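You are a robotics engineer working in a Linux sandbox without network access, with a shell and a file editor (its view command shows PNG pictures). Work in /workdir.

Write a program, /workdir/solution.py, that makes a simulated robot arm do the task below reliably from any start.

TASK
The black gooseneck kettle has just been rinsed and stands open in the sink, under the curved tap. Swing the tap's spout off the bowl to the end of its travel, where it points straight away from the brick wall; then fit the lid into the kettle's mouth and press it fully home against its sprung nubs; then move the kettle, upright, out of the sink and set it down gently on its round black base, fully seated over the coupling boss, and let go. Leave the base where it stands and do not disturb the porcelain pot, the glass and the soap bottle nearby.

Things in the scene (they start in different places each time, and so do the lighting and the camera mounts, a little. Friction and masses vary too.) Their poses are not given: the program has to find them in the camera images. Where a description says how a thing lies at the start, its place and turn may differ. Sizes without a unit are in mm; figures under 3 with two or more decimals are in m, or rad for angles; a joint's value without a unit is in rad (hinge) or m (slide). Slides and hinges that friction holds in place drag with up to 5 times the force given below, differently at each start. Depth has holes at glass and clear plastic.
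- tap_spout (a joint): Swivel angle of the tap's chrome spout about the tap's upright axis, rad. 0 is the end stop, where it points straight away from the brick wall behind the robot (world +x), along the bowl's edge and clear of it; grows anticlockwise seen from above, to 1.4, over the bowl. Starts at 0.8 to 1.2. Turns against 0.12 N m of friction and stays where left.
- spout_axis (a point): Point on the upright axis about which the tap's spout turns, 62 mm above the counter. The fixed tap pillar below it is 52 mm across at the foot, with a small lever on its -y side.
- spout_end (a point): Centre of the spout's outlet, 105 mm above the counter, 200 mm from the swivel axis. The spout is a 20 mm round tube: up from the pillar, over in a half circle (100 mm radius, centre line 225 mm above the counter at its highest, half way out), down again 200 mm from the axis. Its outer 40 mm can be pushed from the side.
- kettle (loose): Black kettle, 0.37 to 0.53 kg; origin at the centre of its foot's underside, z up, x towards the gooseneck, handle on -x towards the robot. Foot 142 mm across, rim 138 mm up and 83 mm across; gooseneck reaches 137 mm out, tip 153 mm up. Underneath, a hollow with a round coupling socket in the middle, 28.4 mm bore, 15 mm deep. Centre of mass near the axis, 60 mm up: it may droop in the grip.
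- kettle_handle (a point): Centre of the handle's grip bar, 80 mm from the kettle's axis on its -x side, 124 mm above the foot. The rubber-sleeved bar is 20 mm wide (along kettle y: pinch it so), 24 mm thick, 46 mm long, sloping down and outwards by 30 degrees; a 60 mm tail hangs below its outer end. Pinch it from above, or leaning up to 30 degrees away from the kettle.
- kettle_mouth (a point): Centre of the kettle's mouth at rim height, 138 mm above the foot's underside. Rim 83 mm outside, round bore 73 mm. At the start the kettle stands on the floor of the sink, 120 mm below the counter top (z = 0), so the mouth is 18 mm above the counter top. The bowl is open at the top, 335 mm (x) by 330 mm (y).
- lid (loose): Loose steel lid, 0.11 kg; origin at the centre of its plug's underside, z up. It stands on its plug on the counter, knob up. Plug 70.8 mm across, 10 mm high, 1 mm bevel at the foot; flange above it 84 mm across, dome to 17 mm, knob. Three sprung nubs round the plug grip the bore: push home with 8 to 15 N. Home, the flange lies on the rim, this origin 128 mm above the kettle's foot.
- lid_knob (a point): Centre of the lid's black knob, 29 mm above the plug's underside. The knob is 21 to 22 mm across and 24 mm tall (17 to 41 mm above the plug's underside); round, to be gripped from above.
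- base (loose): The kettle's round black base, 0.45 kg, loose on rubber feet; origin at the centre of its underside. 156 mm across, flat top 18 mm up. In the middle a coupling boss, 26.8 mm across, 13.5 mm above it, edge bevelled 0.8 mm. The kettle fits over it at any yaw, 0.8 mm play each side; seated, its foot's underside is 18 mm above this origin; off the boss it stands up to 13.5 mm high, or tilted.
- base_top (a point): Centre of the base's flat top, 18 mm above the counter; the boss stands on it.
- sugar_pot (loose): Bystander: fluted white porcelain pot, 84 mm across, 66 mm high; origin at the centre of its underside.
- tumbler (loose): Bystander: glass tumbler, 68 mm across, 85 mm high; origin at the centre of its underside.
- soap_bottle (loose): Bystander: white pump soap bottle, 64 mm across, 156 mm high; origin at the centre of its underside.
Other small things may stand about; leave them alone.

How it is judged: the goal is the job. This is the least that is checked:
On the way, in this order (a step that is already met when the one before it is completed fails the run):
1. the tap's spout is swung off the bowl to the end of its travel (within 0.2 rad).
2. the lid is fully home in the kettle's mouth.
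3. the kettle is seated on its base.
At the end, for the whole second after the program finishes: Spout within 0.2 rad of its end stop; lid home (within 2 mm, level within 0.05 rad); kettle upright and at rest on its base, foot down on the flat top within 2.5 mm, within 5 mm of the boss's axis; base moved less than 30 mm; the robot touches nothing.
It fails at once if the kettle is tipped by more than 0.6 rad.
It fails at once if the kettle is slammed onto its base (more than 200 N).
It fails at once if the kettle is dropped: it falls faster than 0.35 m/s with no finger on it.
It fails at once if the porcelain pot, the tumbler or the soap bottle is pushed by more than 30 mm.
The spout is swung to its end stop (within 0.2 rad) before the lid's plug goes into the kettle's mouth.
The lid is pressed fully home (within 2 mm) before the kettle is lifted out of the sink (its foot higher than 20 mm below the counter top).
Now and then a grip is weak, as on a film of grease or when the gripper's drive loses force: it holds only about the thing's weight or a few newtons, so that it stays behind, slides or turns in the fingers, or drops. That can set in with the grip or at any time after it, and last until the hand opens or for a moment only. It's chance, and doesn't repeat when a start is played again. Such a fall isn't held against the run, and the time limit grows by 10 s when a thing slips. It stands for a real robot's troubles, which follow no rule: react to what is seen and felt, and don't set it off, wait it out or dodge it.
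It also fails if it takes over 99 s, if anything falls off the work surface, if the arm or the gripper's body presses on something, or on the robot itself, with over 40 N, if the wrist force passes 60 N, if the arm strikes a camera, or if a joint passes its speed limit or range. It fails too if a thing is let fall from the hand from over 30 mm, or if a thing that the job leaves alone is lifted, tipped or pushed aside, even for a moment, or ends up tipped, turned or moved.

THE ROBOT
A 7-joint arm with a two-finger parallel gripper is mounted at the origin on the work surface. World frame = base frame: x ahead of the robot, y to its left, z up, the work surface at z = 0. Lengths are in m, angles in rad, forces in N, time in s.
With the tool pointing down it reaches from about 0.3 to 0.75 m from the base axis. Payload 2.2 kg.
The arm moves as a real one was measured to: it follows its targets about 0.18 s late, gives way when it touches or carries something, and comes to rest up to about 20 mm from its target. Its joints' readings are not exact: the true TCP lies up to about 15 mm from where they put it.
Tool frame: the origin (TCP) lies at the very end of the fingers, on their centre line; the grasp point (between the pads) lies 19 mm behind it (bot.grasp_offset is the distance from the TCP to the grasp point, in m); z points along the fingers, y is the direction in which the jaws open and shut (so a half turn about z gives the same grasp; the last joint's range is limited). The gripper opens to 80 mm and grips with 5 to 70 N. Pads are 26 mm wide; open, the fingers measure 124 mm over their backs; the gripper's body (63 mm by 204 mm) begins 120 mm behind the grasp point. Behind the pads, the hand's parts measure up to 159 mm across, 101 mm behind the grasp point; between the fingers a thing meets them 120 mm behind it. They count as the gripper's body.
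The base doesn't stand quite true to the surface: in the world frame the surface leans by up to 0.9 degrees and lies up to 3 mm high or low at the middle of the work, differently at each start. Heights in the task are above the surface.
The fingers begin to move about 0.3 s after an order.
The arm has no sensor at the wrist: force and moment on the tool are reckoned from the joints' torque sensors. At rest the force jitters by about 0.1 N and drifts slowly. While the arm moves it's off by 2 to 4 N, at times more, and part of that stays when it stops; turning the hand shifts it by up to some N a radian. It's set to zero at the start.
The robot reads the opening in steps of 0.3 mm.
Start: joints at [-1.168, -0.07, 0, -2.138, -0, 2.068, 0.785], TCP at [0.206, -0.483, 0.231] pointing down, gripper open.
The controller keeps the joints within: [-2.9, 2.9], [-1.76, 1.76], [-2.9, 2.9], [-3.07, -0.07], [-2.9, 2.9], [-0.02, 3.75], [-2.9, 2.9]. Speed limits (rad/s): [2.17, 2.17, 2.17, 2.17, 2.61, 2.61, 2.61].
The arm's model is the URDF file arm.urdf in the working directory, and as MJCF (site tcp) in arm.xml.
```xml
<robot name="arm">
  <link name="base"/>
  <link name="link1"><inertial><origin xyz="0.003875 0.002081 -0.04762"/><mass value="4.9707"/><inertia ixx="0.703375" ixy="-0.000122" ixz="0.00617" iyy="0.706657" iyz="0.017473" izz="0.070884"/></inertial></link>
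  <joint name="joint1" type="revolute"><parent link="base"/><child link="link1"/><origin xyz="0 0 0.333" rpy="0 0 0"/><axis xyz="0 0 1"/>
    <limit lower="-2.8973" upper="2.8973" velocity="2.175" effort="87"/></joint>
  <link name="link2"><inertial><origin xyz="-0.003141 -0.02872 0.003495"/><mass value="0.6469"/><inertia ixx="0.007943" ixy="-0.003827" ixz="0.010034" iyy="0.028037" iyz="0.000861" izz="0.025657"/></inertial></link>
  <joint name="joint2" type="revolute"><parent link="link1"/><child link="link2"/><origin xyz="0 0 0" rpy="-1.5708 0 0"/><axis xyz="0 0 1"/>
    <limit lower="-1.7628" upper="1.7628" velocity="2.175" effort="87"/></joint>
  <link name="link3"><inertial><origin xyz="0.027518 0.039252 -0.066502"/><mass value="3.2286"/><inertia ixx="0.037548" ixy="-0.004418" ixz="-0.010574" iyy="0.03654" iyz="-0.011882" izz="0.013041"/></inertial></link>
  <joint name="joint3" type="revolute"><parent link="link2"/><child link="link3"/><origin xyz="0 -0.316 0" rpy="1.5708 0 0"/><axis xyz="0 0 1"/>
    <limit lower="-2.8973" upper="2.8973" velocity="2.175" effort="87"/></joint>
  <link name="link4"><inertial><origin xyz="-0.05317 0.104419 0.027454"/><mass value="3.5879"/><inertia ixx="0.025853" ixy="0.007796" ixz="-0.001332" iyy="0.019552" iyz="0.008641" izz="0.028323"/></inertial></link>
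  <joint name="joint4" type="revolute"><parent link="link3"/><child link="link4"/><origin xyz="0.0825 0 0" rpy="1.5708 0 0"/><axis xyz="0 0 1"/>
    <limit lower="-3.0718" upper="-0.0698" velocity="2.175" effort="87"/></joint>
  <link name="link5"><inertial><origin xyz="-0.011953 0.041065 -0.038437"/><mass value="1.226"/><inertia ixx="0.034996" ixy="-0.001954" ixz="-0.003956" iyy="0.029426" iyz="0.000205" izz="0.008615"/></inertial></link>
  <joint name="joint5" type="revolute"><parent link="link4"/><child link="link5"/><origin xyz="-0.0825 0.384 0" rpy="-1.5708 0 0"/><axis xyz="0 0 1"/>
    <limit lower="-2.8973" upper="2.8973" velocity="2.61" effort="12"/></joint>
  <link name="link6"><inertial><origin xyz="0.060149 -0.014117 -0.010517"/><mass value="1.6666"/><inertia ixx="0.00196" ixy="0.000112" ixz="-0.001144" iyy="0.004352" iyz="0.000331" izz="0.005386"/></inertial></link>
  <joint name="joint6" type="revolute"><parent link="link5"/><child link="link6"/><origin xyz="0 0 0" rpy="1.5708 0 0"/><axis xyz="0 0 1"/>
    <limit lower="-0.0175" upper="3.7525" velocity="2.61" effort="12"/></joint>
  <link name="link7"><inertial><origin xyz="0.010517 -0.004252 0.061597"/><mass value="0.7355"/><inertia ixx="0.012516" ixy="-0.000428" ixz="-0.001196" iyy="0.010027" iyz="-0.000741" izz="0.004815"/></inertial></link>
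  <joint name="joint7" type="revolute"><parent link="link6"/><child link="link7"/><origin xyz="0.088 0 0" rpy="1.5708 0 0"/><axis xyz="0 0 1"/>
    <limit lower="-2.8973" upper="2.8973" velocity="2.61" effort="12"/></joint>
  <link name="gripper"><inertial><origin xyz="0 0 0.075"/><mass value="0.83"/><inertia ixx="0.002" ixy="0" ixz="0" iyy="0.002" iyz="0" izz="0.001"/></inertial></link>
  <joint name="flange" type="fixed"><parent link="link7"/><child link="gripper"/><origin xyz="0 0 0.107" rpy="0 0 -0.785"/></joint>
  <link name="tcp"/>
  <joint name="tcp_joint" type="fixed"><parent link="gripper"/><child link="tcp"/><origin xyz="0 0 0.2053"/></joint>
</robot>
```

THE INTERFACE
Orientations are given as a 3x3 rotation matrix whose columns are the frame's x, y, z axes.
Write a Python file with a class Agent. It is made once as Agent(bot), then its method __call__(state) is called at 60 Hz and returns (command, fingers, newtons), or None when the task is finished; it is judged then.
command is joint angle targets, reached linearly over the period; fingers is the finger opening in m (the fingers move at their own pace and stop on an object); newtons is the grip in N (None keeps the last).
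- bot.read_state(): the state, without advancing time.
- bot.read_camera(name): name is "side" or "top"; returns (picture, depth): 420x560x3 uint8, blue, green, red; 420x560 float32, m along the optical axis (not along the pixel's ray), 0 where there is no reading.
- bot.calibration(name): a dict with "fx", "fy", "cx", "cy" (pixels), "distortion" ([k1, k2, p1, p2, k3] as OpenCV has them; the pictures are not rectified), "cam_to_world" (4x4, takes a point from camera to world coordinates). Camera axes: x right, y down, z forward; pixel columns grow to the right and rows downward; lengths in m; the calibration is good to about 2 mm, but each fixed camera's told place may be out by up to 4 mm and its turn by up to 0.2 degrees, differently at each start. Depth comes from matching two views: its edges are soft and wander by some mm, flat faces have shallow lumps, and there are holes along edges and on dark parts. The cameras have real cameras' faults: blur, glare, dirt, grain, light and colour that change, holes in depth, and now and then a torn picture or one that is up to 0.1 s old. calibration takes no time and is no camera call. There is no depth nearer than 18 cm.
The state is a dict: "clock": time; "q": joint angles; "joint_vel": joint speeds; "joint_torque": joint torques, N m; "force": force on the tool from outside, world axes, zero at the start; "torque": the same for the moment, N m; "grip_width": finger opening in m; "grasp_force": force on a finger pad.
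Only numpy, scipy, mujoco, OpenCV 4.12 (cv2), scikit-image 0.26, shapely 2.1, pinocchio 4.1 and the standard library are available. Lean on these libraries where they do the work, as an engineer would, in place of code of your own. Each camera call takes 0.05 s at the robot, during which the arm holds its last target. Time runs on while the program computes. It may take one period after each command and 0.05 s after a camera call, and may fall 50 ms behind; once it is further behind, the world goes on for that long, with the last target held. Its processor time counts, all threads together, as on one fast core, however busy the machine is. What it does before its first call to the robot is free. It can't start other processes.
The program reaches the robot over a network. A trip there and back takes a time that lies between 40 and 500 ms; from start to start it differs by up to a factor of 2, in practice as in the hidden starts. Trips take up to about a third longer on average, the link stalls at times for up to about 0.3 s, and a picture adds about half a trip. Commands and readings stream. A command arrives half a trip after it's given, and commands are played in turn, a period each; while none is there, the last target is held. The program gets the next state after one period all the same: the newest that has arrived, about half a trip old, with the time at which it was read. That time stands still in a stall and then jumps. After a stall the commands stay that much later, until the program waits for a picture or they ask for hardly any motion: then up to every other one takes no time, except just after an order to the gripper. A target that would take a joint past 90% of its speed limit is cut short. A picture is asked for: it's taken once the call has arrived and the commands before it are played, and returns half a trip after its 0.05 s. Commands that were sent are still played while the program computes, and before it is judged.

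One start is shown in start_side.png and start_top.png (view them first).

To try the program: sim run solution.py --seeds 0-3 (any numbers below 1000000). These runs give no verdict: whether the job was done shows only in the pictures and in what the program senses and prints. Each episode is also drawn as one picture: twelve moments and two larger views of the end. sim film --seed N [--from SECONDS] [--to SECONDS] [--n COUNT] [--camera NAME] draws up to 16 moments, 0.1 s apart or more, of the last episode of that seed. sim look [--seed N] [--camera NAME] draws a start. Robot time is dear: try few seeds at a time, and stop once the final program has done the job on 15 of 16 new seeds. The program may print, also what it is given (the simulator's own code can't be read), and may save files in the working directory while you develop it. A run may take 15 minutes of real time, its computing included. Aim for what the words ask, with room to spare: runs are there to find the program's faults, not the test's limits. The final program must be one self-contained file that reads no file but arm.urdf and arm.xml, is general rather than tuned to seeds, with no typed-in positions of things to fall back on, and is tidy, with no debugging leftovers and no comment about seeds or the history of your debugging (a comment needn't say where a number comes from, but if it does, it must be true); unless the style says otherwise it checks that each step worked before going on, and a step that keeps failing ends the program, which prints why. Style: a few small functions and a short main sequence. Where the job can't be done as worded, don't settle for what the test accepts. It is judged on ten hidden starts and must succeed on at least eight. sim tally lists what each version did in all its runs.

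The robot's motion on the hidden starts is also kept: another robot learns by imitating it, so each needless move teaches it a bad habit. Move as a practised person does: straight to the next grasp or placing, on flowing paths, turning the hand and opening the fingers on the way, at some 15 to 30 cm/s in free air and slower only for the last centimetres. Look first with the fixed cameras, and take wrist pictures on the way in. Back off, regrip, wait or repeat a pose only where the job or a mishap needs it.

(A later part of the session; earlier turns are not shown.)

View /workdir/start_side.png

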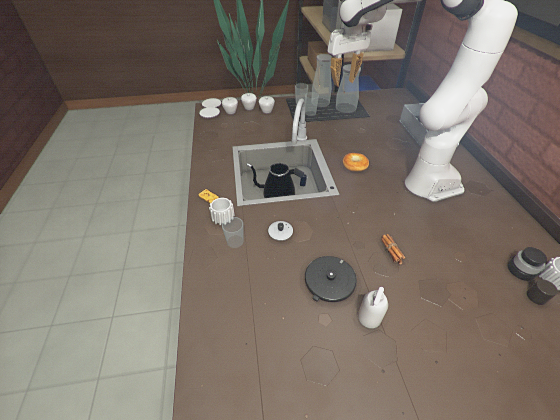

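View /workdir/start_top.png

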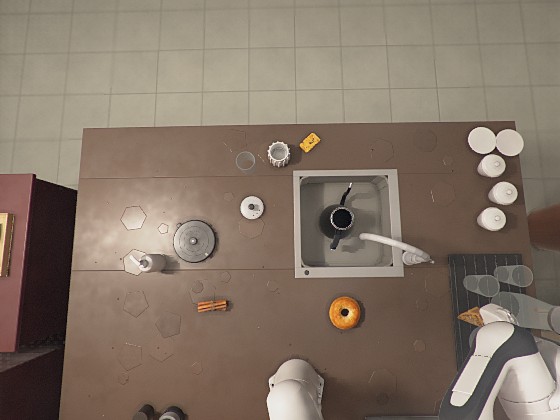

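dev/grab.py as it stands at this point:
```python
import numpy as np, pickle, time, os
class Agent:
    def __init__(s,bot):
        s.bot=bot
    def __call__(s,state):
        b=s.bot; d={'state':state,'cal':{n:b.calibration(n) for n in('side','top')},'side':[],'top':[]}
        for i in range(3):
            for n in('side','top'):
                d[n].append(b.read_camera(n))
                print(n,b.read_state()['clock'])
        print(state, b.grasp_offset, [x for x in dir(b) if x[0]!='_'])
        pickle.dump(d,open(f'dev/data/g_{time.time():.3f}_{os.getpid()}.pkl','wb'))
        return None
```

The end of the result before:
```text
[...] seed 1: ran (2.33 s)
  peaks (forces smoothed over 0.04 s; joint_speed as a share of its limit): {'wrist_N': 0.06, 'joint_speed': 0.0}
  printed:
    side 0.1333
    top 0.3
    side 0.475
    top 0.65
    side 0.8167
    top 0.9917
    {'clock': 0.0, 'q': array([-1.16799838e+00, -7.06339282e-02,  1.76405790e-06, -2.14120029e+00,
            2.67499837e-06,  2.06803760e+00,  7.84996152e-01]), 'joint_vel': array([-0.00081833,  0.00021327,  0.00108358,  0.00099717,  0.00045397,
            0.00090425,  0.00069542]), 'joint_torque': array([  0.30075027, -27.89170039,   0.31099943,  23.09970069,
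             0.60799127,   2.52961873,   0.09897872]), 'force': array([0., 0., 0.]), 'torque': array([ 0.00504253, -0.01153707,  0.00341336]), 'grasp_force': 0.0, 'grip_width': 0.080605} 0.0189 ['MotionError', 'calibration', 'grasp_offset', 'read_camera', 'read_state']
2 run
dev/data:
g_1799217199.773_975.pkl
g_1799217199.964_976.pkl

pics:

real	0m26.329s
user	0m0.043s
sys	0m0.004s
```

```bash
cd /workdir; sed -i '/print(/d' dev/grab.py; time sim run dev/grab.py --seeds 2-13 | grep -v peaks; ls dev/data pics; cat > dev/v1.py <<'E'
import pickle,glob,numpy as np,cv2
np.set_printoptions(precision=4,suppress=True)
fs=sorted(glob.glob('dev/data/g_*'))
d=pickle.load(open(fs[0],'rb'))
print(d['cal'])
for n in('top','side'):
    ims=[pickle.load(open(f,'rb'))[n][0][0] for f in fs[:12]]
    ims=[i[90:340,110:480] for i in ims]
    cv2.imwrite(f'/tmp/all_{n}.png',cv2.resize(np.vstack([np.hstack(ims[i:i+3]) for i in range(0,12,3)]),None,fx=1.5,fy=1.5))
E
python dev/v1.py
```

View /tmp/all_top.png

View /tmp/all_side.png

```text
seed 2: ran (2.58 s, 0.23 s of it while the program computed)
seed 3: ran (2.53 s, 0.23 s of it while the program computed)
seed 4: ran (2.53 s)
seed 5: ran (2.39 s, 0.2 s of it while the program computed)
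seed 6: ran (2.51 s)
seed 7: ran (2.76 s, 0.12 s of it while the program computed)
seed 8: ran (2.16 s)
seed 9: ran (2.37 s)
seed 10: ran (2.74 s, 0.06 s of it while the program computed)
seed 11: ran (2.28 s)
seed 12: ran (2.24 s)
seed 13: ran (2.23 s)
12 run
dev/data:
g_1799217199.773_975.pkl
g_1799217199.964_976.pkl
g_1799217244.145_1623.pkl
g_1799217246.136_1620.pkl
g_1799217246.620_1622.pkl
g_1799217247.799_1619.pkl
g_1799217261.020_2911.pkl
g_1799217268.959_2964.pkl
g_1799217269.859_2967.pkl
g_1799217274.759_2970.pkl
g_1799217282.798_3649.pkl
g_1799217288.045_4310.pkl
g_1799217289.459_4279.pkl
g_1799217294.251_4517.pkl

pics:
{'side': {'fx': 320.55625000000003, 'fy': 320.6525, 'cx': 281.67, 'cy': 203.83875, 'distortion': array([-0.0326,  0.0369, -0.0002, -0.0002, -0.0128]), 'cam_to_world': array([[-0.9909,  0.0969, -0.0938,  0.7068],
       [ 0.1349,  0.7013, -0.7   ,  0.8446],
       [-0.002 , -0.7062, -0.708 ,  0.8509],
       [ 0.    ,  0.    ,  0.    ,  1.    ]])}, 'top': {'fx': 320.4075, 'fy': 320.45125, 'cx': 281.24125000000004, 'cy': 205.66750000000002, 'distortion': array([-0.033 ,  0.0374,  0.0003, -0.0001, -0.013 ]), 'cam_to_world': array([[ 0.0124, -0.9899,  0.1415,  0.4304],
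       [-0.9999, -0.0112,  0.0097,  0.0249],
       [-0.008 , -0.1417, -0.9899,  1.1741],
       [ 0.    ,  0.    ,  0.    ,  1.    ]])}}

real	1m23.885s
user	0m0.033s
sys	0m0.110s
```

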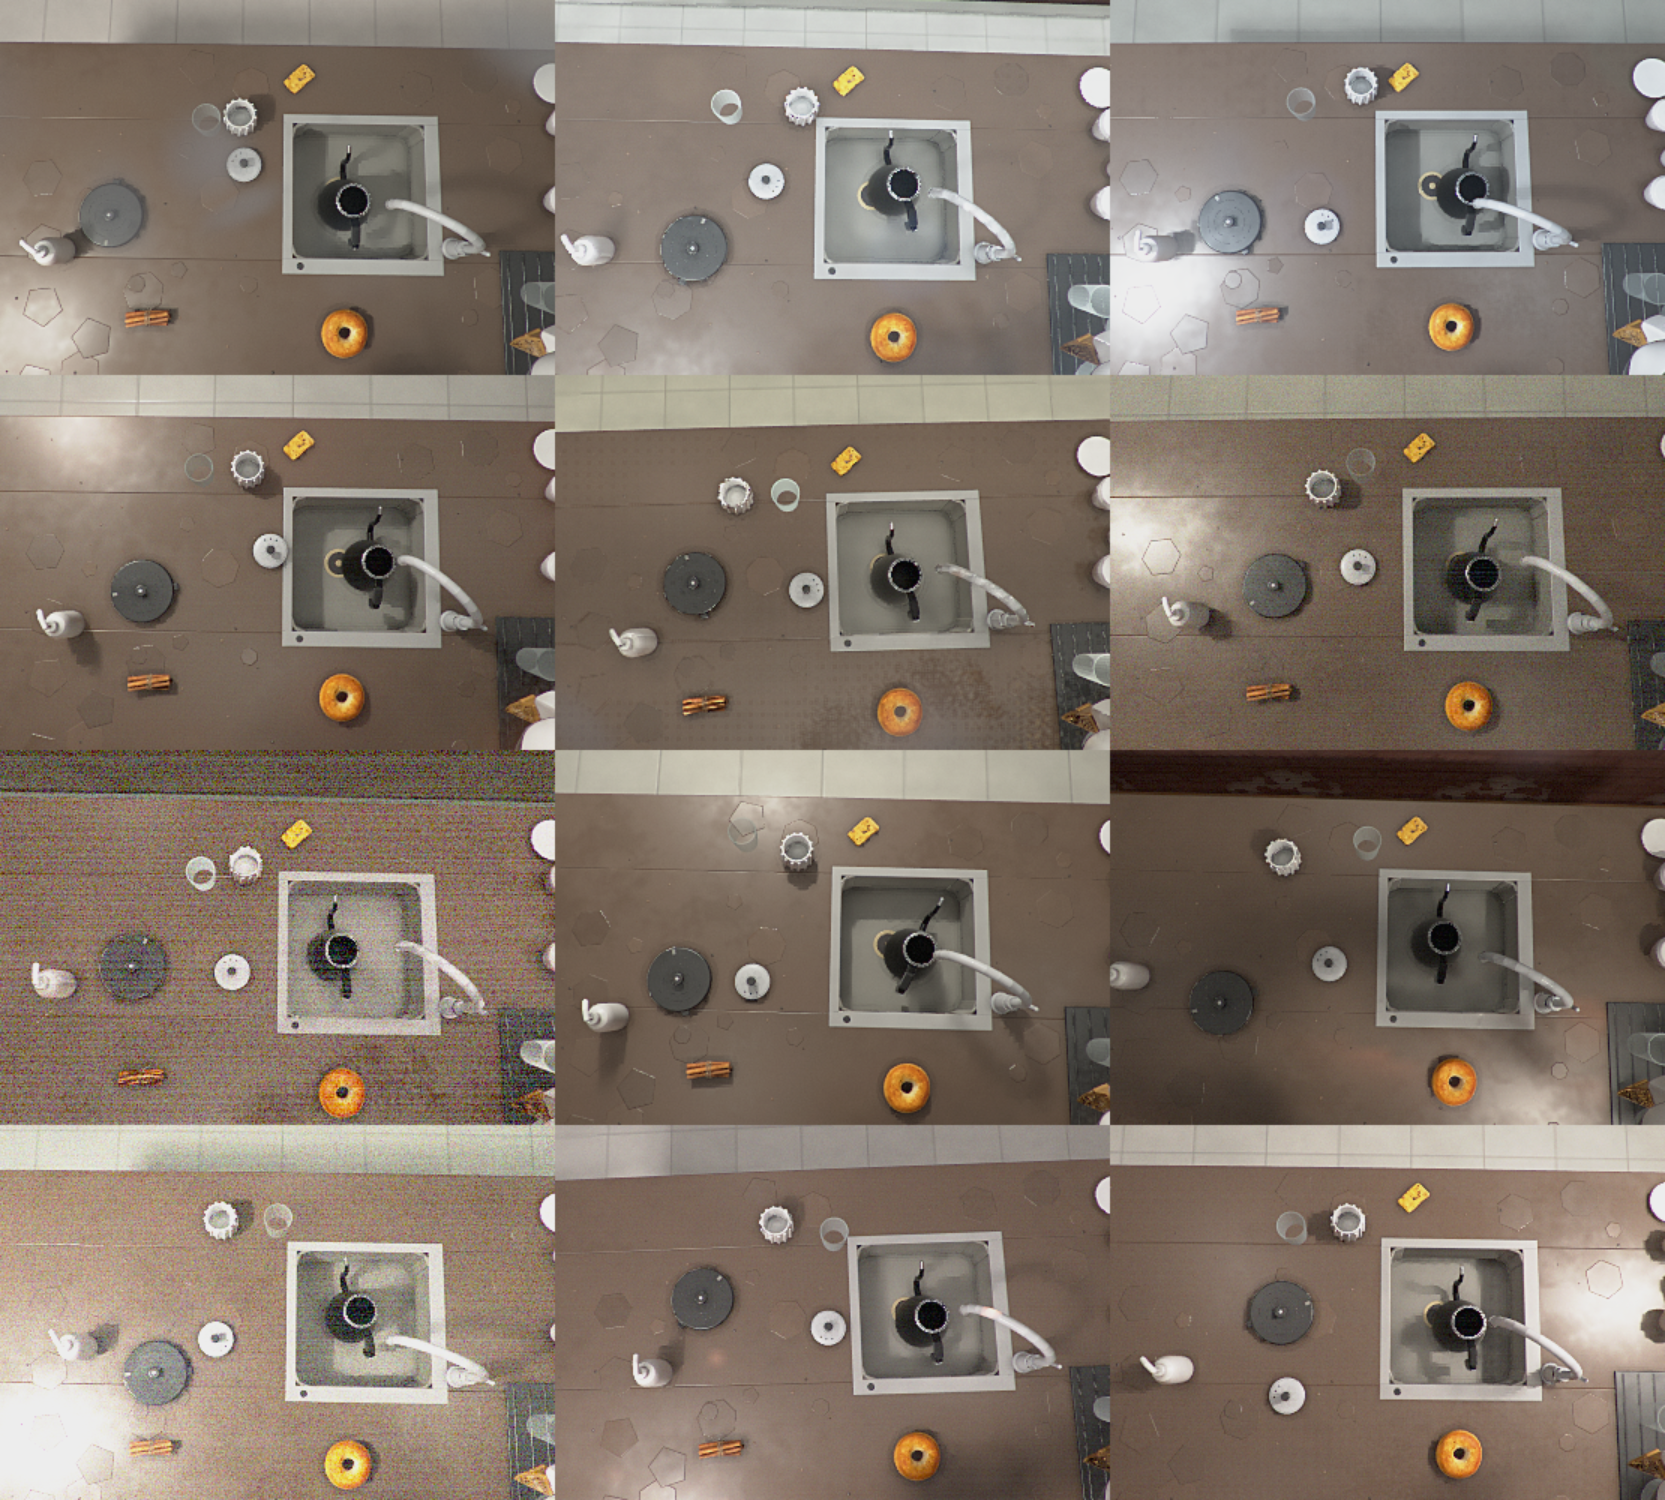

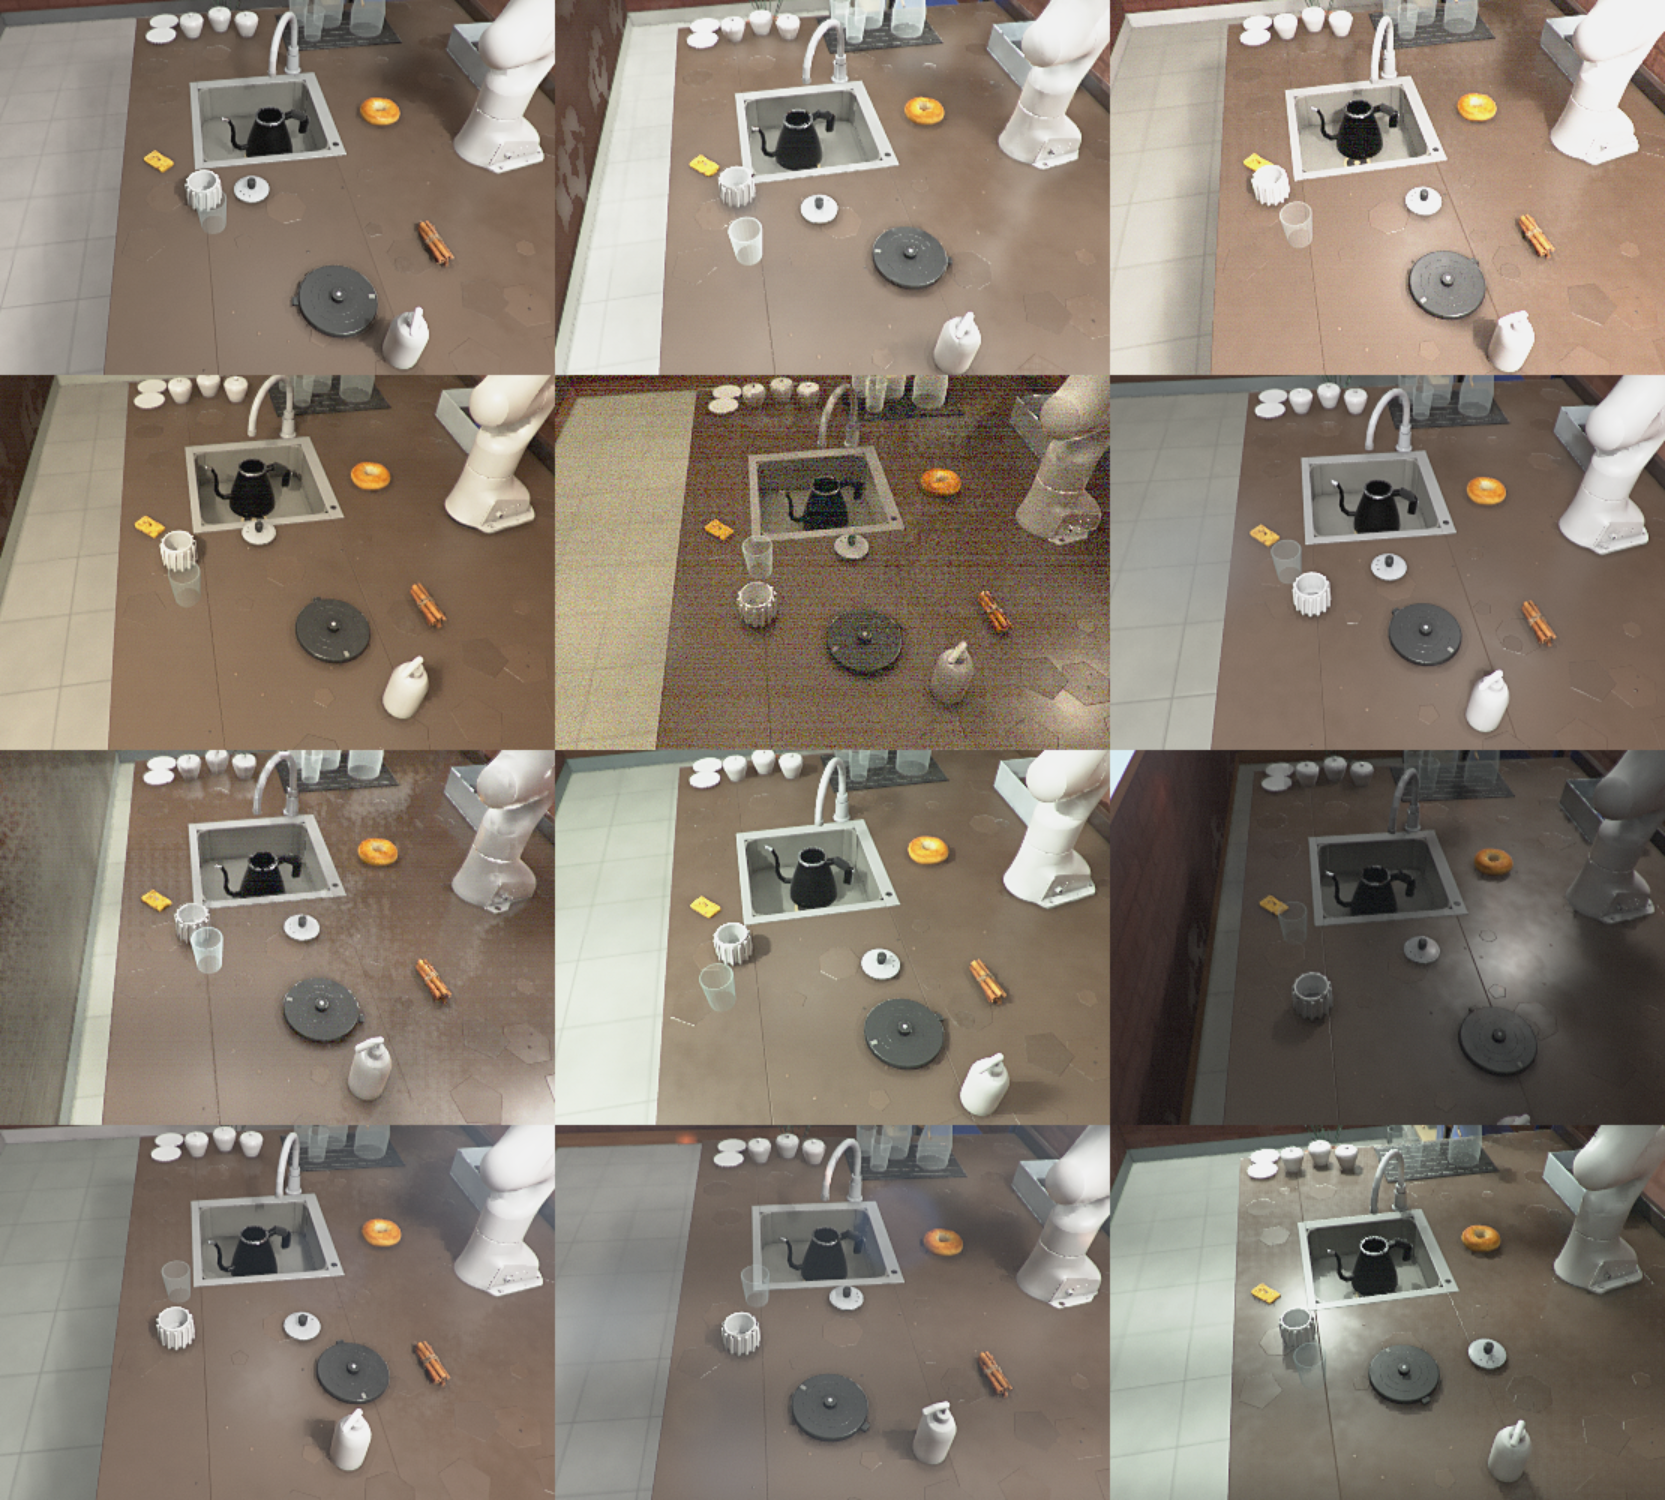

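```bash
cd /workdir; cat > dev/common.py <<'E'
import pickle,glob,numpy as np,cv2
np.set_printoptions(precision=4,suppress=True,linewidth=180)
fs=sorted(glob.glob('/workdir/dev/data/g_*'))
def load(i): return pickle.load(open(fs[i],'rb'))
def K(c): return np.array([[c['fx'],0,c['cx']],[0,c['fy'],c['cy']],[0,0,1]])
def cloud(c,depth):
    u,v=np.meshgrid(np.arange(560.),np.arange(420.))
    r=cv2.undistortPoints(np.stack([u,v],-1).reshape(-1,1,2),K(c),c['distortion']).reshape(420,560,2)
    p=np.dstack([r,np.ones((420,560))])*depth[...,None]
    T=c['cam_to_world']
    P=p@T[:3,:3].T+T[:3,3]; P[depth==0]=np.nan
    return P
def cmap(z,lo,hi):
    a=cv2.applyColorMap(np.uint8(np.clip(np.nan_to_num((z-lo)/(hi-lo)),0,1)*255),cv2.COLORMAP_TURBO); a[np.isnan(z)]=0; return a
E
cat > dev/v2.py <<'E'
from common import *
rows=[]
for i in (0,4,6):
    d=load(i); r=[]
    for n in('top','side'):
        P=cloud(d['cal'][n],d[n][0][1])
        r.append(cmap(P[...,2],-0.03,0.06)[90:340,110:480])
    rows.append(np.hstack(r))
cv2.imwrite('/tmp/a.png',cv2.resize(np.vstack(rows),None,fx=2.2,fy=2.2,interpolation=0))
d=load(0)
for n in('top','side'):
  a,b=d[n][0][1],d[n][1][1]; m=(a>0)&(b>0); print(np.median(abs(a-b)[m]), (a==0).mean(), ((a==0)^(b==0)).mean())
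E
python dev/v2.py
```

View /tmp/a.png

```text
0.0036488771 0.08454081632653061 0.0848937074829932
0.0032811165 0.06312925170068028 0.0340858843537415
```

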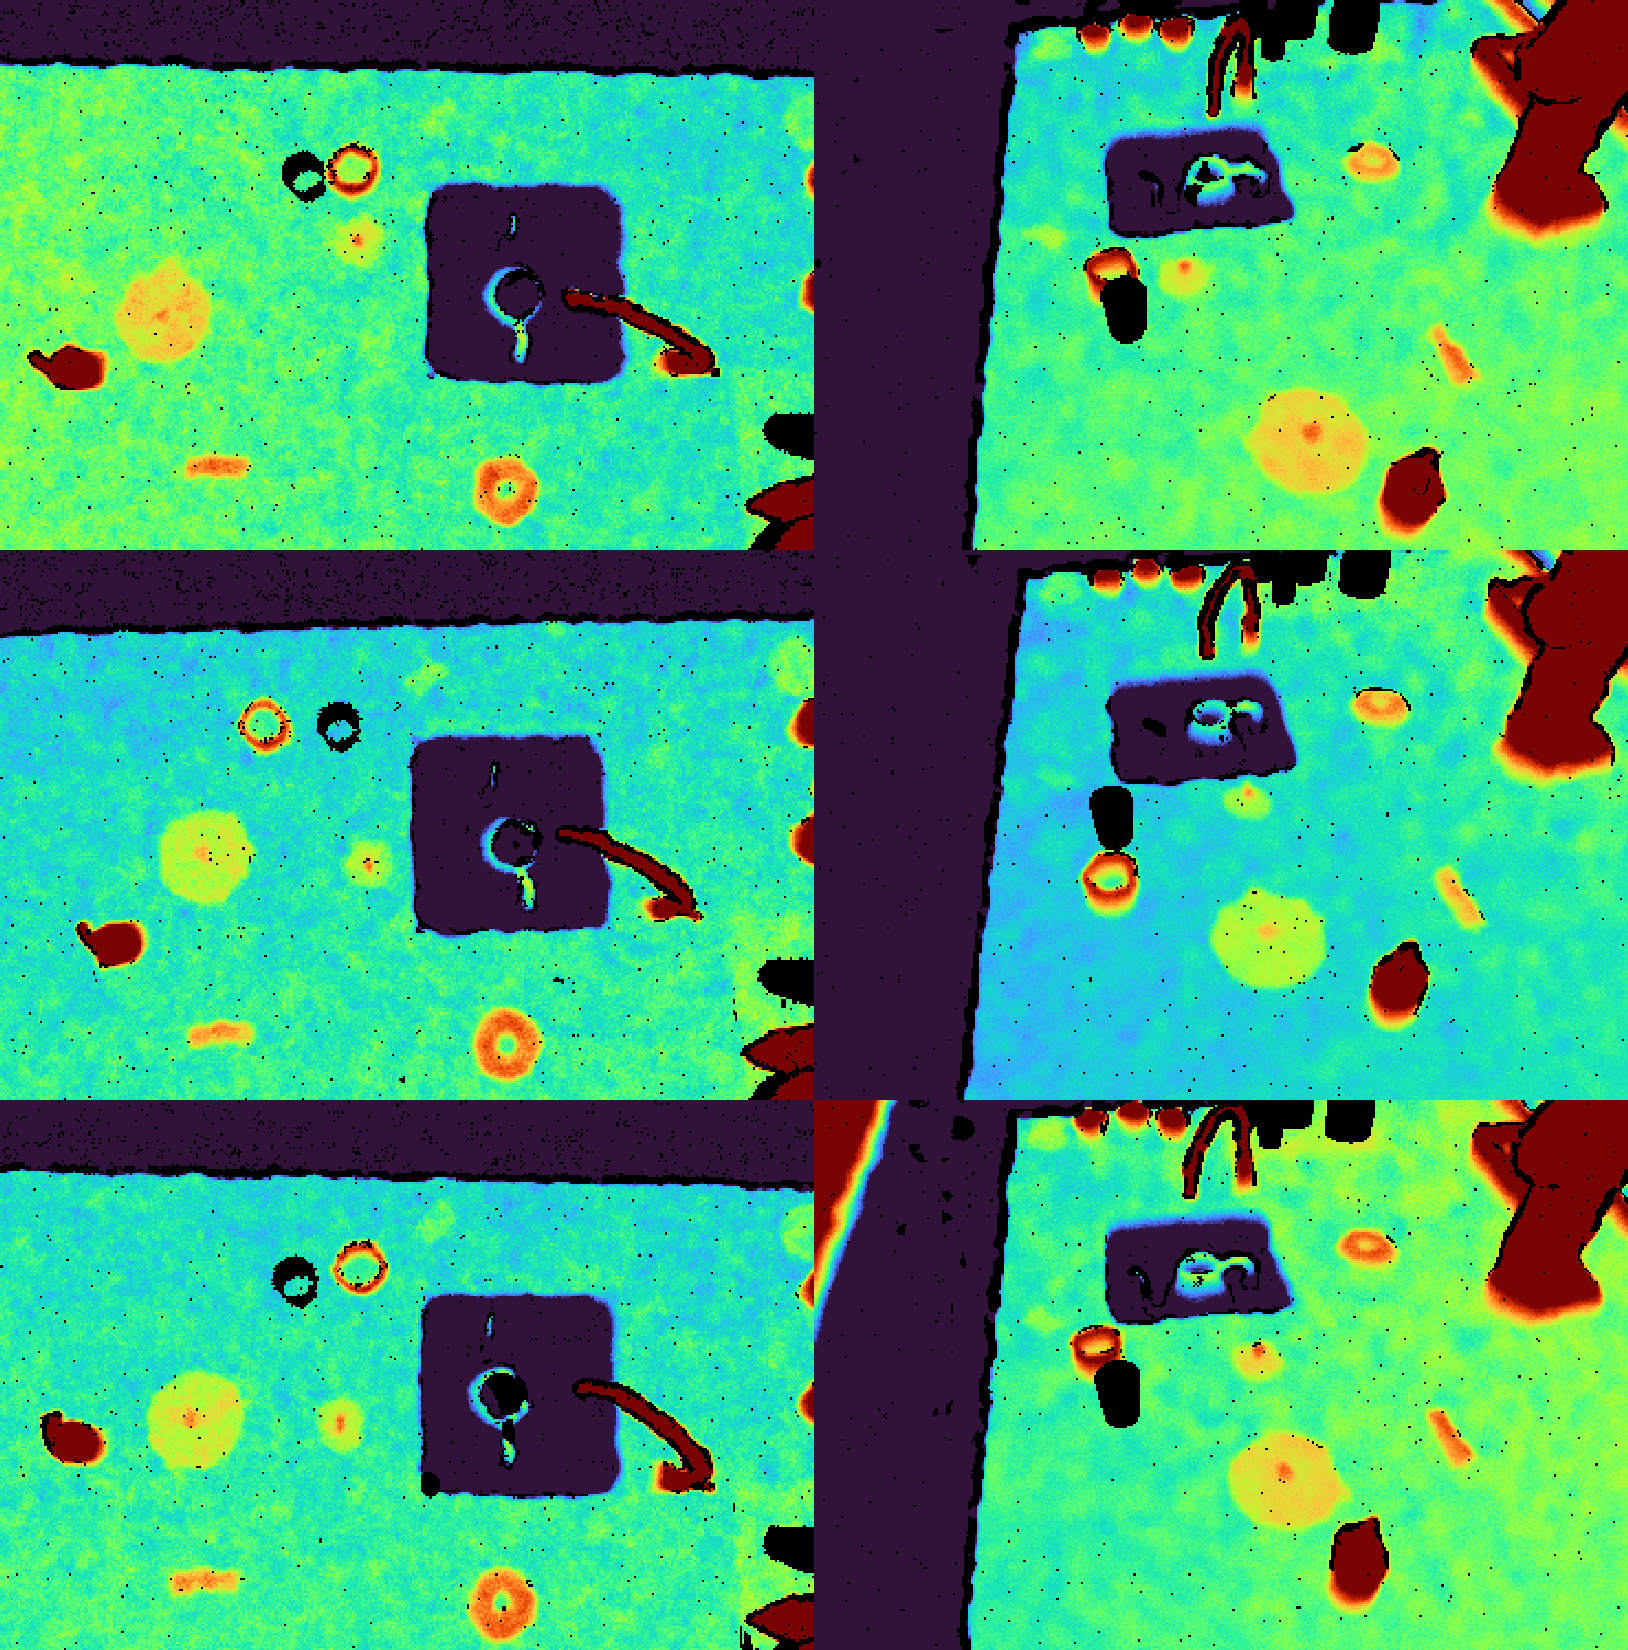

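```bash
cd /workdir; cat >> dev/common.py <<'E'
def proj(c,P):
    T=np.linalg.inv(c['cam_to_world']); p=P.reshape(-1,3)@T[:3,:3].T+T[:3,3]
    return cv2.projectPoints(p,np.zeros(3),np.zeros(3),K(c),c['distortion'])[0].reshape(P.shape[:-1]+(2,))
def plane(P):
    Q=P.reshape(-1,3); Q=Q[(abs(Q[:,2])<0.02)&(Q[:,0]>0.15)&(Q[:,0]<0.8)&(abs(Q[:,1])<0.5)]
    A=np.c_[Q[:,0]-0.5,Q[:,1],np.ones(len(Q))]; m=np.ones(len(Q),bool)
    for t in(0.012,0.008,0.006,0.006):
        w=np.linalg.lstsq(A[m],Q[m,2],rcond=None)[0]; m=abs(A@w-Q[:,2])<t
    return w
E
cat > dev/v3.py <<'E'
from common import *
rows=[]
for i in range(len(fs)):
    d=load(i)
    ws=[[plane(cloud(d['cal'][n],d[n][k][1]))*1000 for k in (0,2)] for n in('top','side')]
    print(i,np.round(np.ravel(ws),1),d['cal']['top']['cam_to_world'][:3,3],d['cal']['side']['cam_to_world'][:3,3])
    if i in(0,4,8,9):
        w=ws[0][0]/1000; r=[]
        for n in('top','side'):
            X,Y=np.meshgrid(np.arange(0.72,0.3,-0.001),np.arange(0.45,-0.45,-0.001),indexing='ij')
            uv=proj(d['cal'][n],np.dstack([X,Y,w[0]*(X-.5)+w[1]*Y+w[2]+0.018])).astype('f4')
            im=np.mean([f[0] for f in d[n]],0).astype('u1')
            r.append(cv2.remap(im,uv,None,cv2.INTER_CUBIC))
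        rows.append(np.hstack(r))
cv2.imwrite('/tmp/a.png',np.vstack(rows))
E
python dev/v3.py
```

View /tmp/a.png

```text
0 [-2.4  7.4  4.4 -2.5  7.3  4.6 -3.9  8.9  4.9 -4.1  9.2  4.6] [0.4304 0.0249 1.1741] [0.7068 0.8446 0.8509]
1 [-12.6   1.6  -3.9 -11.6   2.   -3.9 -14.6  -1.8  -1.1 -14.2  -2.1  -1.2] [0.4463 0.0556 1.1567] [0.7334 0.85   0.8347]
2 [-1.  13.1 -0.4 -0.2 12.9 -0.4  0.4 14.  -1.3  0.4 13.4 -1.1] [0.4351 0.019  1.1857] [0.7143 0.838  0.8637]
3 [13.3  1.7 -1.2 12.9  1.5 -1.3 14.8  1.1 -1.4 14.9  1.7 -1.7] [0.4395 0.0182 1.1826] [0.7116 0.8567 0.8364]
4 [ -9.3  -1.5   0.9  -8.7  -1.2   0.9 -10.4  -2.2  -1.6 -10.   -2.1  -1.3] [0.4586 0.0289 1.1839] [0.707  0.8637 0.835 ]
5 [ 2.5 10.5  0.8  2.4 11.1  0.7  5.5 10.1  1.7  4.6 10.7  1.6] [0.425  0.0149 1.1527] [0.7052 0.8502 0.853 ]
6 [ -8.7   0.5   2.2  -9.2   0.5   2.2 -10.1   2.1   6.2  -9.7   2.    6.4] [0.4398 0.0357 1.1561] [0.7178 0.8714 0.8298]
7 [ 9.2 10.9  2.5  8.7 11.5  2.4  6.4 11.6  3.   5.9 11.3  3.2] [0.4091 0.0207 1.1628] [0.6938 0.8344 0.846 ]
8 [-6.  -2.  -0.7 -6.2 -2.4 -0.8 -6.9 -4.   6.3 -5.8 -3.7  6.3] [0.4371 0.0512 1.1882] [0.7363 0.8716 0.833 ]
9 [-10.   -6.1  -6.2  -9.8  -6.4  -6.2 -12.6  -2.6  -8.6 -12.   -3.7  -8.3] [0.4562 0.0346 1.1716] [0.7076 0.8765 0.8342]
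10 [-13.5   8.6   1.5 -14.1   8.3   1.4 -10.2   5.4   1.8 -10.7   6.6   1.2] [0.4391 0.0221 1.1784] [0.726  0.8685 0.8381]
11 [12.1 -5.5  2.  11.7 -5.1  2.  10.3 -8.   1.2 11.  -7.6  1.2] [0.4288 0.0564 1.16  ] [0.7167 0.877  0.8507]
12 [ 4.  -4.3 -3.7  3.6 -4.8 -3.9  6.  -4.5 -0.9  6.6 -4.4 -0.8] [0.4364 0.0417 1.1847] [0.7177 0.8421 0.8378]
13 [ -5.9   4.9   2.9  -5.9   4.6   3.  -14.    3.4   1.5 -14.2   3.    1.6] [0.4653 0.0396 1.1837] [0.7373 0.849  0.8475]
```

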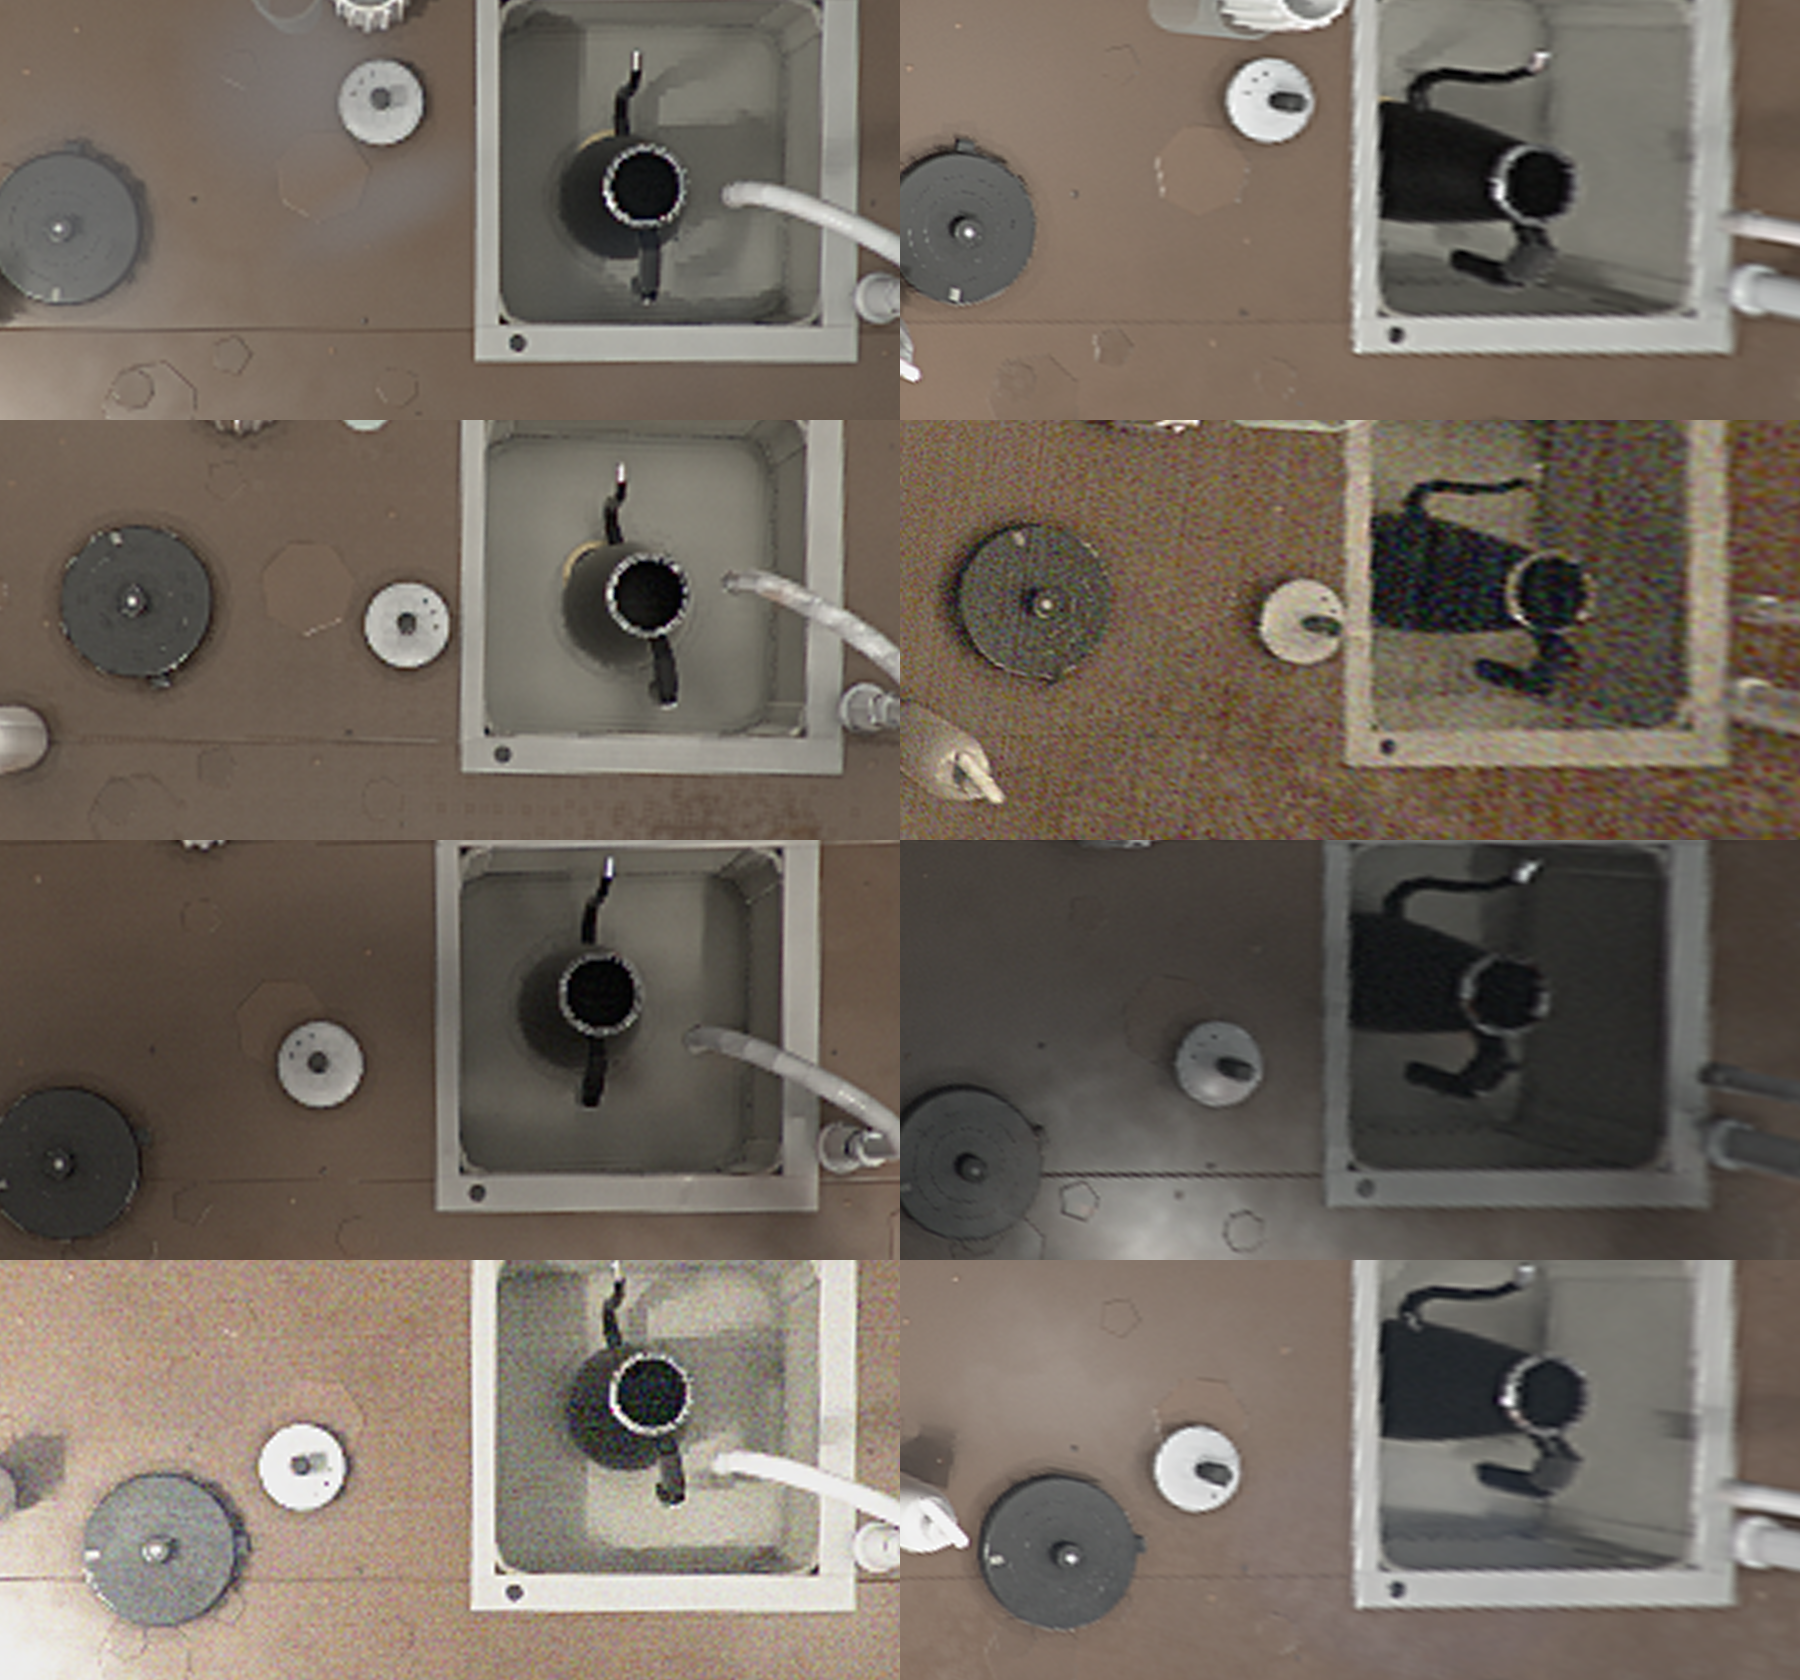

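```bash
cd /workdir; cat > dev/v4.py <<'E'
from common import *
for i in range(len(fs)):
    d=load(i)
    out=[]
    for n in('top','side'):
        g=[cv2.GaussianBlur(f[0].astype('f4').mean(2),(0,0),1.5) for f in d[n]]
        m=np.median(g,0)
        out+=[(round(float(x.mean())),round(float(abs(x-m).mean(1).max()),1),np.round(cv2.phaseCorrelate(x,m)[0],2).tolist()) for x in g]
    print(i,out)
E
python dev/v4.py
cat > dev/percep.py <<'E'
import cv2
import numpy as np
from scipy import ndimage
from scipy.optimize import least_squares, minimize
from scipy.spatial.transform import Rotation

UP = np.array([0.0, 0.0, 1.0])
MOUTH_Z=0.018
class Failure(Exception): pass

def heading(angle):
    angle=np.asarray(angle,float)
    return np.stack([np.cos(angle), np.sin(angle), np.zeros_like(angle)], -1)

def circle(radius, z=0.0, n=60):
    return radius * heading(np.arange(n) * 2 * np.pi / n) + z * UP

class Camera:
    def __init__(self, bot, name):
        c = bot.calibration(name)
        self.bot, self.name = bot, name
        self.K = np.array([[c["fx"], 0, c["cx"]], [0, c["fy"], c["cy"]], [0, 0, 1]])
        self.distortion = np.array(c["distortion"], float)
        self.R, self.origin = np.array(c["cam_to_world"])[:3, :3], np.array(c["cam_to_world"])[:3, 3]
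        pixels = np.dstack(np.meshgrid(np.arange(560.0), np.arange(420.0)))
        flat = cv2.undistortPoints(pixels.reshape(-1, 1, 2), self.K, self.distortion)
        self.rays = np.dstack([flat.reshape(420, 560, 2), np.ones((420, 560))]).astype("f4")

    def shoot(self, count=1):
        frames = [self.bot.read_camera(self.name) for _ in range(count)]
        self.colour = np.mean([f[0] for f in frames], 0, dtype="f4")
        self.grey = cv2.GaussianBlur(self.colour.mean(2), (0, 0), 0.6)
        depths = np.array([f[1] for f in frames])
        with np.errstate(invalid="ignore"):
            self.depth = depths.sum(0) / (depths > 0).sum(0, dtype="f4")

    def cloud(self):
        return cv2.transform(self.rays * self.depth[..., None], np.c_[self.R, self.origin])

    def project(self, points):
        p = (points - self.origin) @ self.R
        xy = p[..., :2] / p[..., 2:]
        r2 = (xy**2).sum(-1, keepdims=True)
        k1, k2, p1, p2, k3 = self.distortion
        xy = xy * (1 + r2 * (k1 + r2 * (k2 + r2 * k3)) + 2 * (xy @ [p2, p1])[..., None]) + r2 * [p2, p1]
        return xy * self.K.diagonal()[:2] + self.K[:2, 2]

    def sample(self, layer, points):
        uv = self.project(points)
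        return ndimage.map_coordinates(layer, [uv[..., 1], uv[..., 0]], order=1, mode="nearest")

    def level(self):
        p = self.cloud()[::4, ::4].reshape(-1, 3).astype(float)
        p = p[(np.hypot(p[:, 0], p[:, 1]) < 0.8) & (p[:,0]>0.15)]
        A, fit = np.c_[p[:, :2], np.ones(len(p))], np.zeros(3)
        for band in (0.025, 0.012, 0.007, 0.006):
            flat = abs(A @ fit - p[:, 2]) < band
            fit = np.linalg.lstsq(A[flat], p[flat, 2], rcond=None)[0]
        turn = Rotation.from_rotvec([-fit[1], fit[0], 0]).as_matrix()
        self.R, self.origin = turn @ self.R, turn @ self.origin - fit[2] * UP
        return np.array([-fit[1], fit[0], 0]), fit[2]

CELL=0.004
GRID = np.dstack(np.meshgrid(np.arange(0.2, 0.85, CELL), np.arange(-0.65, 0.65, CELL), [0.0], indexing="ij"))

def find_disc(cameras, profile, radius, tone):
    r = np.hypot(*np.mgrid[-1:1:1j*(2*round(radius/CELL)+1), -1:1:1j*(2*round(radius/CELL)+1)]) * radius
    template=np.interp(r,*profile).astype('f4'); mask=(r<=radius).astype('f4'); mask/=mask.sum()
    cost=0
    for cam in cameras:
        h=np.clip(np.nan_to_num(cam.sample(cam.cloud()[...,2],GRID+0.016*UP)),-0.003,0.045)
        cost=cost+cv2.filter2D(h*h,-1,mask)-2*cv2.filter2D(h,-1,mask*template)+(mask*template**2).sum()
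    return np.sqrt(cost/len(cameras))
E
cat > dev/v5.py <<'E'
from common import *
from percep import *
class Bot:
    def __init__(s,d): s.d=d; s.k={'top':0,'side':0}
    def calibration(s,n): return s.d['cal'][n]
    def read_camera(s,n): s.k[n]+=1; return s.d[n][(s.k[n]-1)%len(s.d[n])]
if __name__=='__main__':
  for i in range(len(fs)):
    b=Bot(load(i)); cams=[Camera(b,n) for n in('top','side')]
    for c in cams: c.shoot(2); c.level()
    o=[]
    for prof,rad in ((([0,.012,.016,.074,.082],[.03,.03,.018,.018,0]),0.095),(([0,.008,.014,.038,.046],[.035,.035,.017,.012,0]),0.056)):
        c=find_disc(cams,prof,rad,0); k=np.unravel_index(c.argmin(),c.shape); p=GRID[k]
        c2=np.where(np.linalg.norm(GRID-p,axis=2)>0.05,c,1); k2=np.unravel_index(c2.argmin(),c.shape)
        o+=[p[:2],round(c.min()*1e3,1),GRID[k2][:2],round(c2.min()*1e3,1)]
    print(i,*o)
E
python dev/v5.py
```

```text
0 [(118, 2.8, [0.0, 0.0]), (116, 0.1, [0.0, 0.0]), (116, 0.1, [-0.0, 0.0]), (116, 0.2, [0.0, 0.0]), (116, 0.1, [0.0, 0.0]), (116, 0.1, [0.0, 0.0])]
1 [(130, 0.5, [0.0, 0.0]), (130, 0.6, [0.0, -0.0]), (130, 0.6, [-0.0, 0.0]), (132, 5.8, [-0.0, -0.0]), (132, 0.7, [-0.0, -0.0]), (132, 1.1, [-0.0, 0.0])]
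2 [(133, 3.2, [0.0, -0.0]), (135, 0.0, [-0.0, -0.0]), (137, 3.1, [-0.0, 0.0]), (149, 1.6, [-0.0, -0.0]), (149, 1.0, [0.0, -0.0]), (149, 2.0, [0.0, -0.0])]
3 [(101, 1.0, [-0.01, -0.0]), (101, 1.3, [-0.01, -0.0]), (101, 1.1, [-0.0, 0.0]), (102, 0.7, [-0.0, 0.0]), (102, 1.1, [-0.0, -0.0]), (102, 0.7, [0.0, -0.0])]
4 [(116, 9.4, [0.0, 0.01]), (114, 9.2, [0.0, 0.0]), (114, 8.6, [0.0, -0.0]), (98, 7.1, [-0.01, 0.01]), (98, 9.5, [-0.01, 0.01]), (99, 8.2, [-0.01, 0.0])]
5 [(107, 2.7, [0.0, 0.01]), (107, 2.9, [-0.0, 0.0]), (107, 5.7, [-0.01, 0.0]), (116, 0.5, [0.0, 0.0]), (116, 0.1, [-0.0, 0.0]), (116, 0.1, [0.0, -0.0])]
6 [(105, 9.1, [0.01, 0.0]), (104, 8.8, [0.01, 0.02]), (104, 10.7, [-0.01, 0.01]), (111, 11.2, [-0.01, -0.01]), (112, 8.5, [-0.0, -0.0]), (111, 11.8, [-0.01, -0.0])]
7 [(108, 2.5, [0.0, 0.0]), (110, 2.1, [-0.0, 0.0]), (110, 1.5, [0.0, -0.0]), (131, 4.5, [0.0, 0.0]), (131, 2.9, [0.0, 0.0]), (131, 3.0, [0.0, -0.0])]
8 [(82, 11.2, [0.01, -0.0]), (83, 8.3, [0.0, 0.0]), (85, 9.0, [-0.0, 0.0]), (77, 0.3, [0.0, 0.0]), (77, 0.2, [0.0, 0.0]), (77, 0.2, [-0.0, 0.0])]
9 [(163, 3.2, [0.02, 0.0]), (163, 4.5, [-0.0, 0.01]), (161, 4.3, [0.0, -0.0]), (118, 0.2, [0.0, -0.0]), (118, 0.2, [0.0, -0.0]), (118, 2.1, [0.0, -0.0])]
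10 [(122, 2.0, [0.0, 0.0]), (123, 0.5, [0.0, 0.0]), (123, 1.0, [0.0, 0.0]), (117, 2.1, [-0.0, -0.0]), (117, 18.6, [-0.0, 0.01]), (117, 2.1, [0.0, -0.0])]
11 [(123, 2.4, [0.0, 0.0]), (121, 0.8, [0.0, 0.0]), (121, 1.0, [0.0, 0.01]), (103, 9.1, [0.0, 0.0]), (103, 17.3, [-0.0, 0.01]), (103, 7.7, [-0.0, 0.0])]
12 [(183, 16.5, [0.0, -0.0]), (189, 43.4, [0.01, -0.0]), (179, 25.9, [-0.01, -0.0]), (136, 19.1, [0.0, -0.01]), (136, 39.4, [0.02, 0.0]), (136, 21.9, [-0.01, -0.01])]
13 [(98, 2.5, [-0.0, -0.01]), (98, 2.4, [0.01, -0.01]), (98, 1.9, [0.01, -0.01]), (99, 0.2, [-0.0, -0.0]), (99, 0.4, [-0.0, 0.0]), (99, 0.2, [-0.0, 0.01])]
0 [0.492 0.39 ] 3.3 [ 0.2   -0.166] 9.8 [0.62 0.07] 4.3 [ 0.848 -0.05 ] 7.9
1 [0.424 0.298] 3.2 [ 0.2   -0.178] 9.2 [0.584 0.134] 4.0 [ 0.848 -0.058] 8.5
2 [0.476 0.362] 3.1 [ 0.2   -0.174] 10.3 [0.464 0.138] 4.3 [ 0.284 -0.566] 8.5
3 [0.472 0.314] 3.7 [ 0.2  -0.17] 10.1 [0.572 0.006] 4.4 [ 0.848 -0.05 ] 8.7
4 [0.54  0.314] 3.1 [0.516 0.27 ] 10.6 [0.52  0.042] 3.8 [ 0.848 -0.058] 7.8
5 [0.504 0.286] 3.4 [0.46  0.262] 10.9 [0.548 0.086] 4.2 [ 0.848 -0.05 ] 7.8
6 [0.504 0.322] 3.4 [ 0.2   -0.166] 10.0 [0.496 0.09 ] 4.6 [ 0.848 -0.054] 8.2
7 [0.46 0.37] 3.0 [ 0.2  -0.17] 10.3 [0.46  0.194] 4.3 [ 0.848 -0.05 ] 8.9
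8 [0.396 0.386] 3.7 [ 0.2  -0.17] 10.3 [0.496 0.13 ] 4.0 [ 0.848 -0.062] 7.5
9 [0.428 0.29 ] 3.8 [ 0.2   -0.166] 9.5 [0.512 0.146] 4.3 [ 0.272 -0.566] 9.1
10 [0.608 0.334] 3.4 [ 0.2  -0.17] 10.0 [0.532 0.026] 4.8 [ 0.276 -0.574] 8.8
11 [0.548 0.254] 3.4 [ 0.2  -0.17] 10.1 [0.352 0.234] 5.2 [ 0.848 -0.05 ] 8.8
12 [0.484 0.286] 4.0 [0.5   0.238] 10.8 [0.56  0.086] 4.2 [ 0.848 -0.058] 7.8
13 [0.624 0.222] 3.2 [ 0.2  -0.17] 10.3 [0.484 0.134] 4.0 [ 0.848 -0.062] 7.6
```

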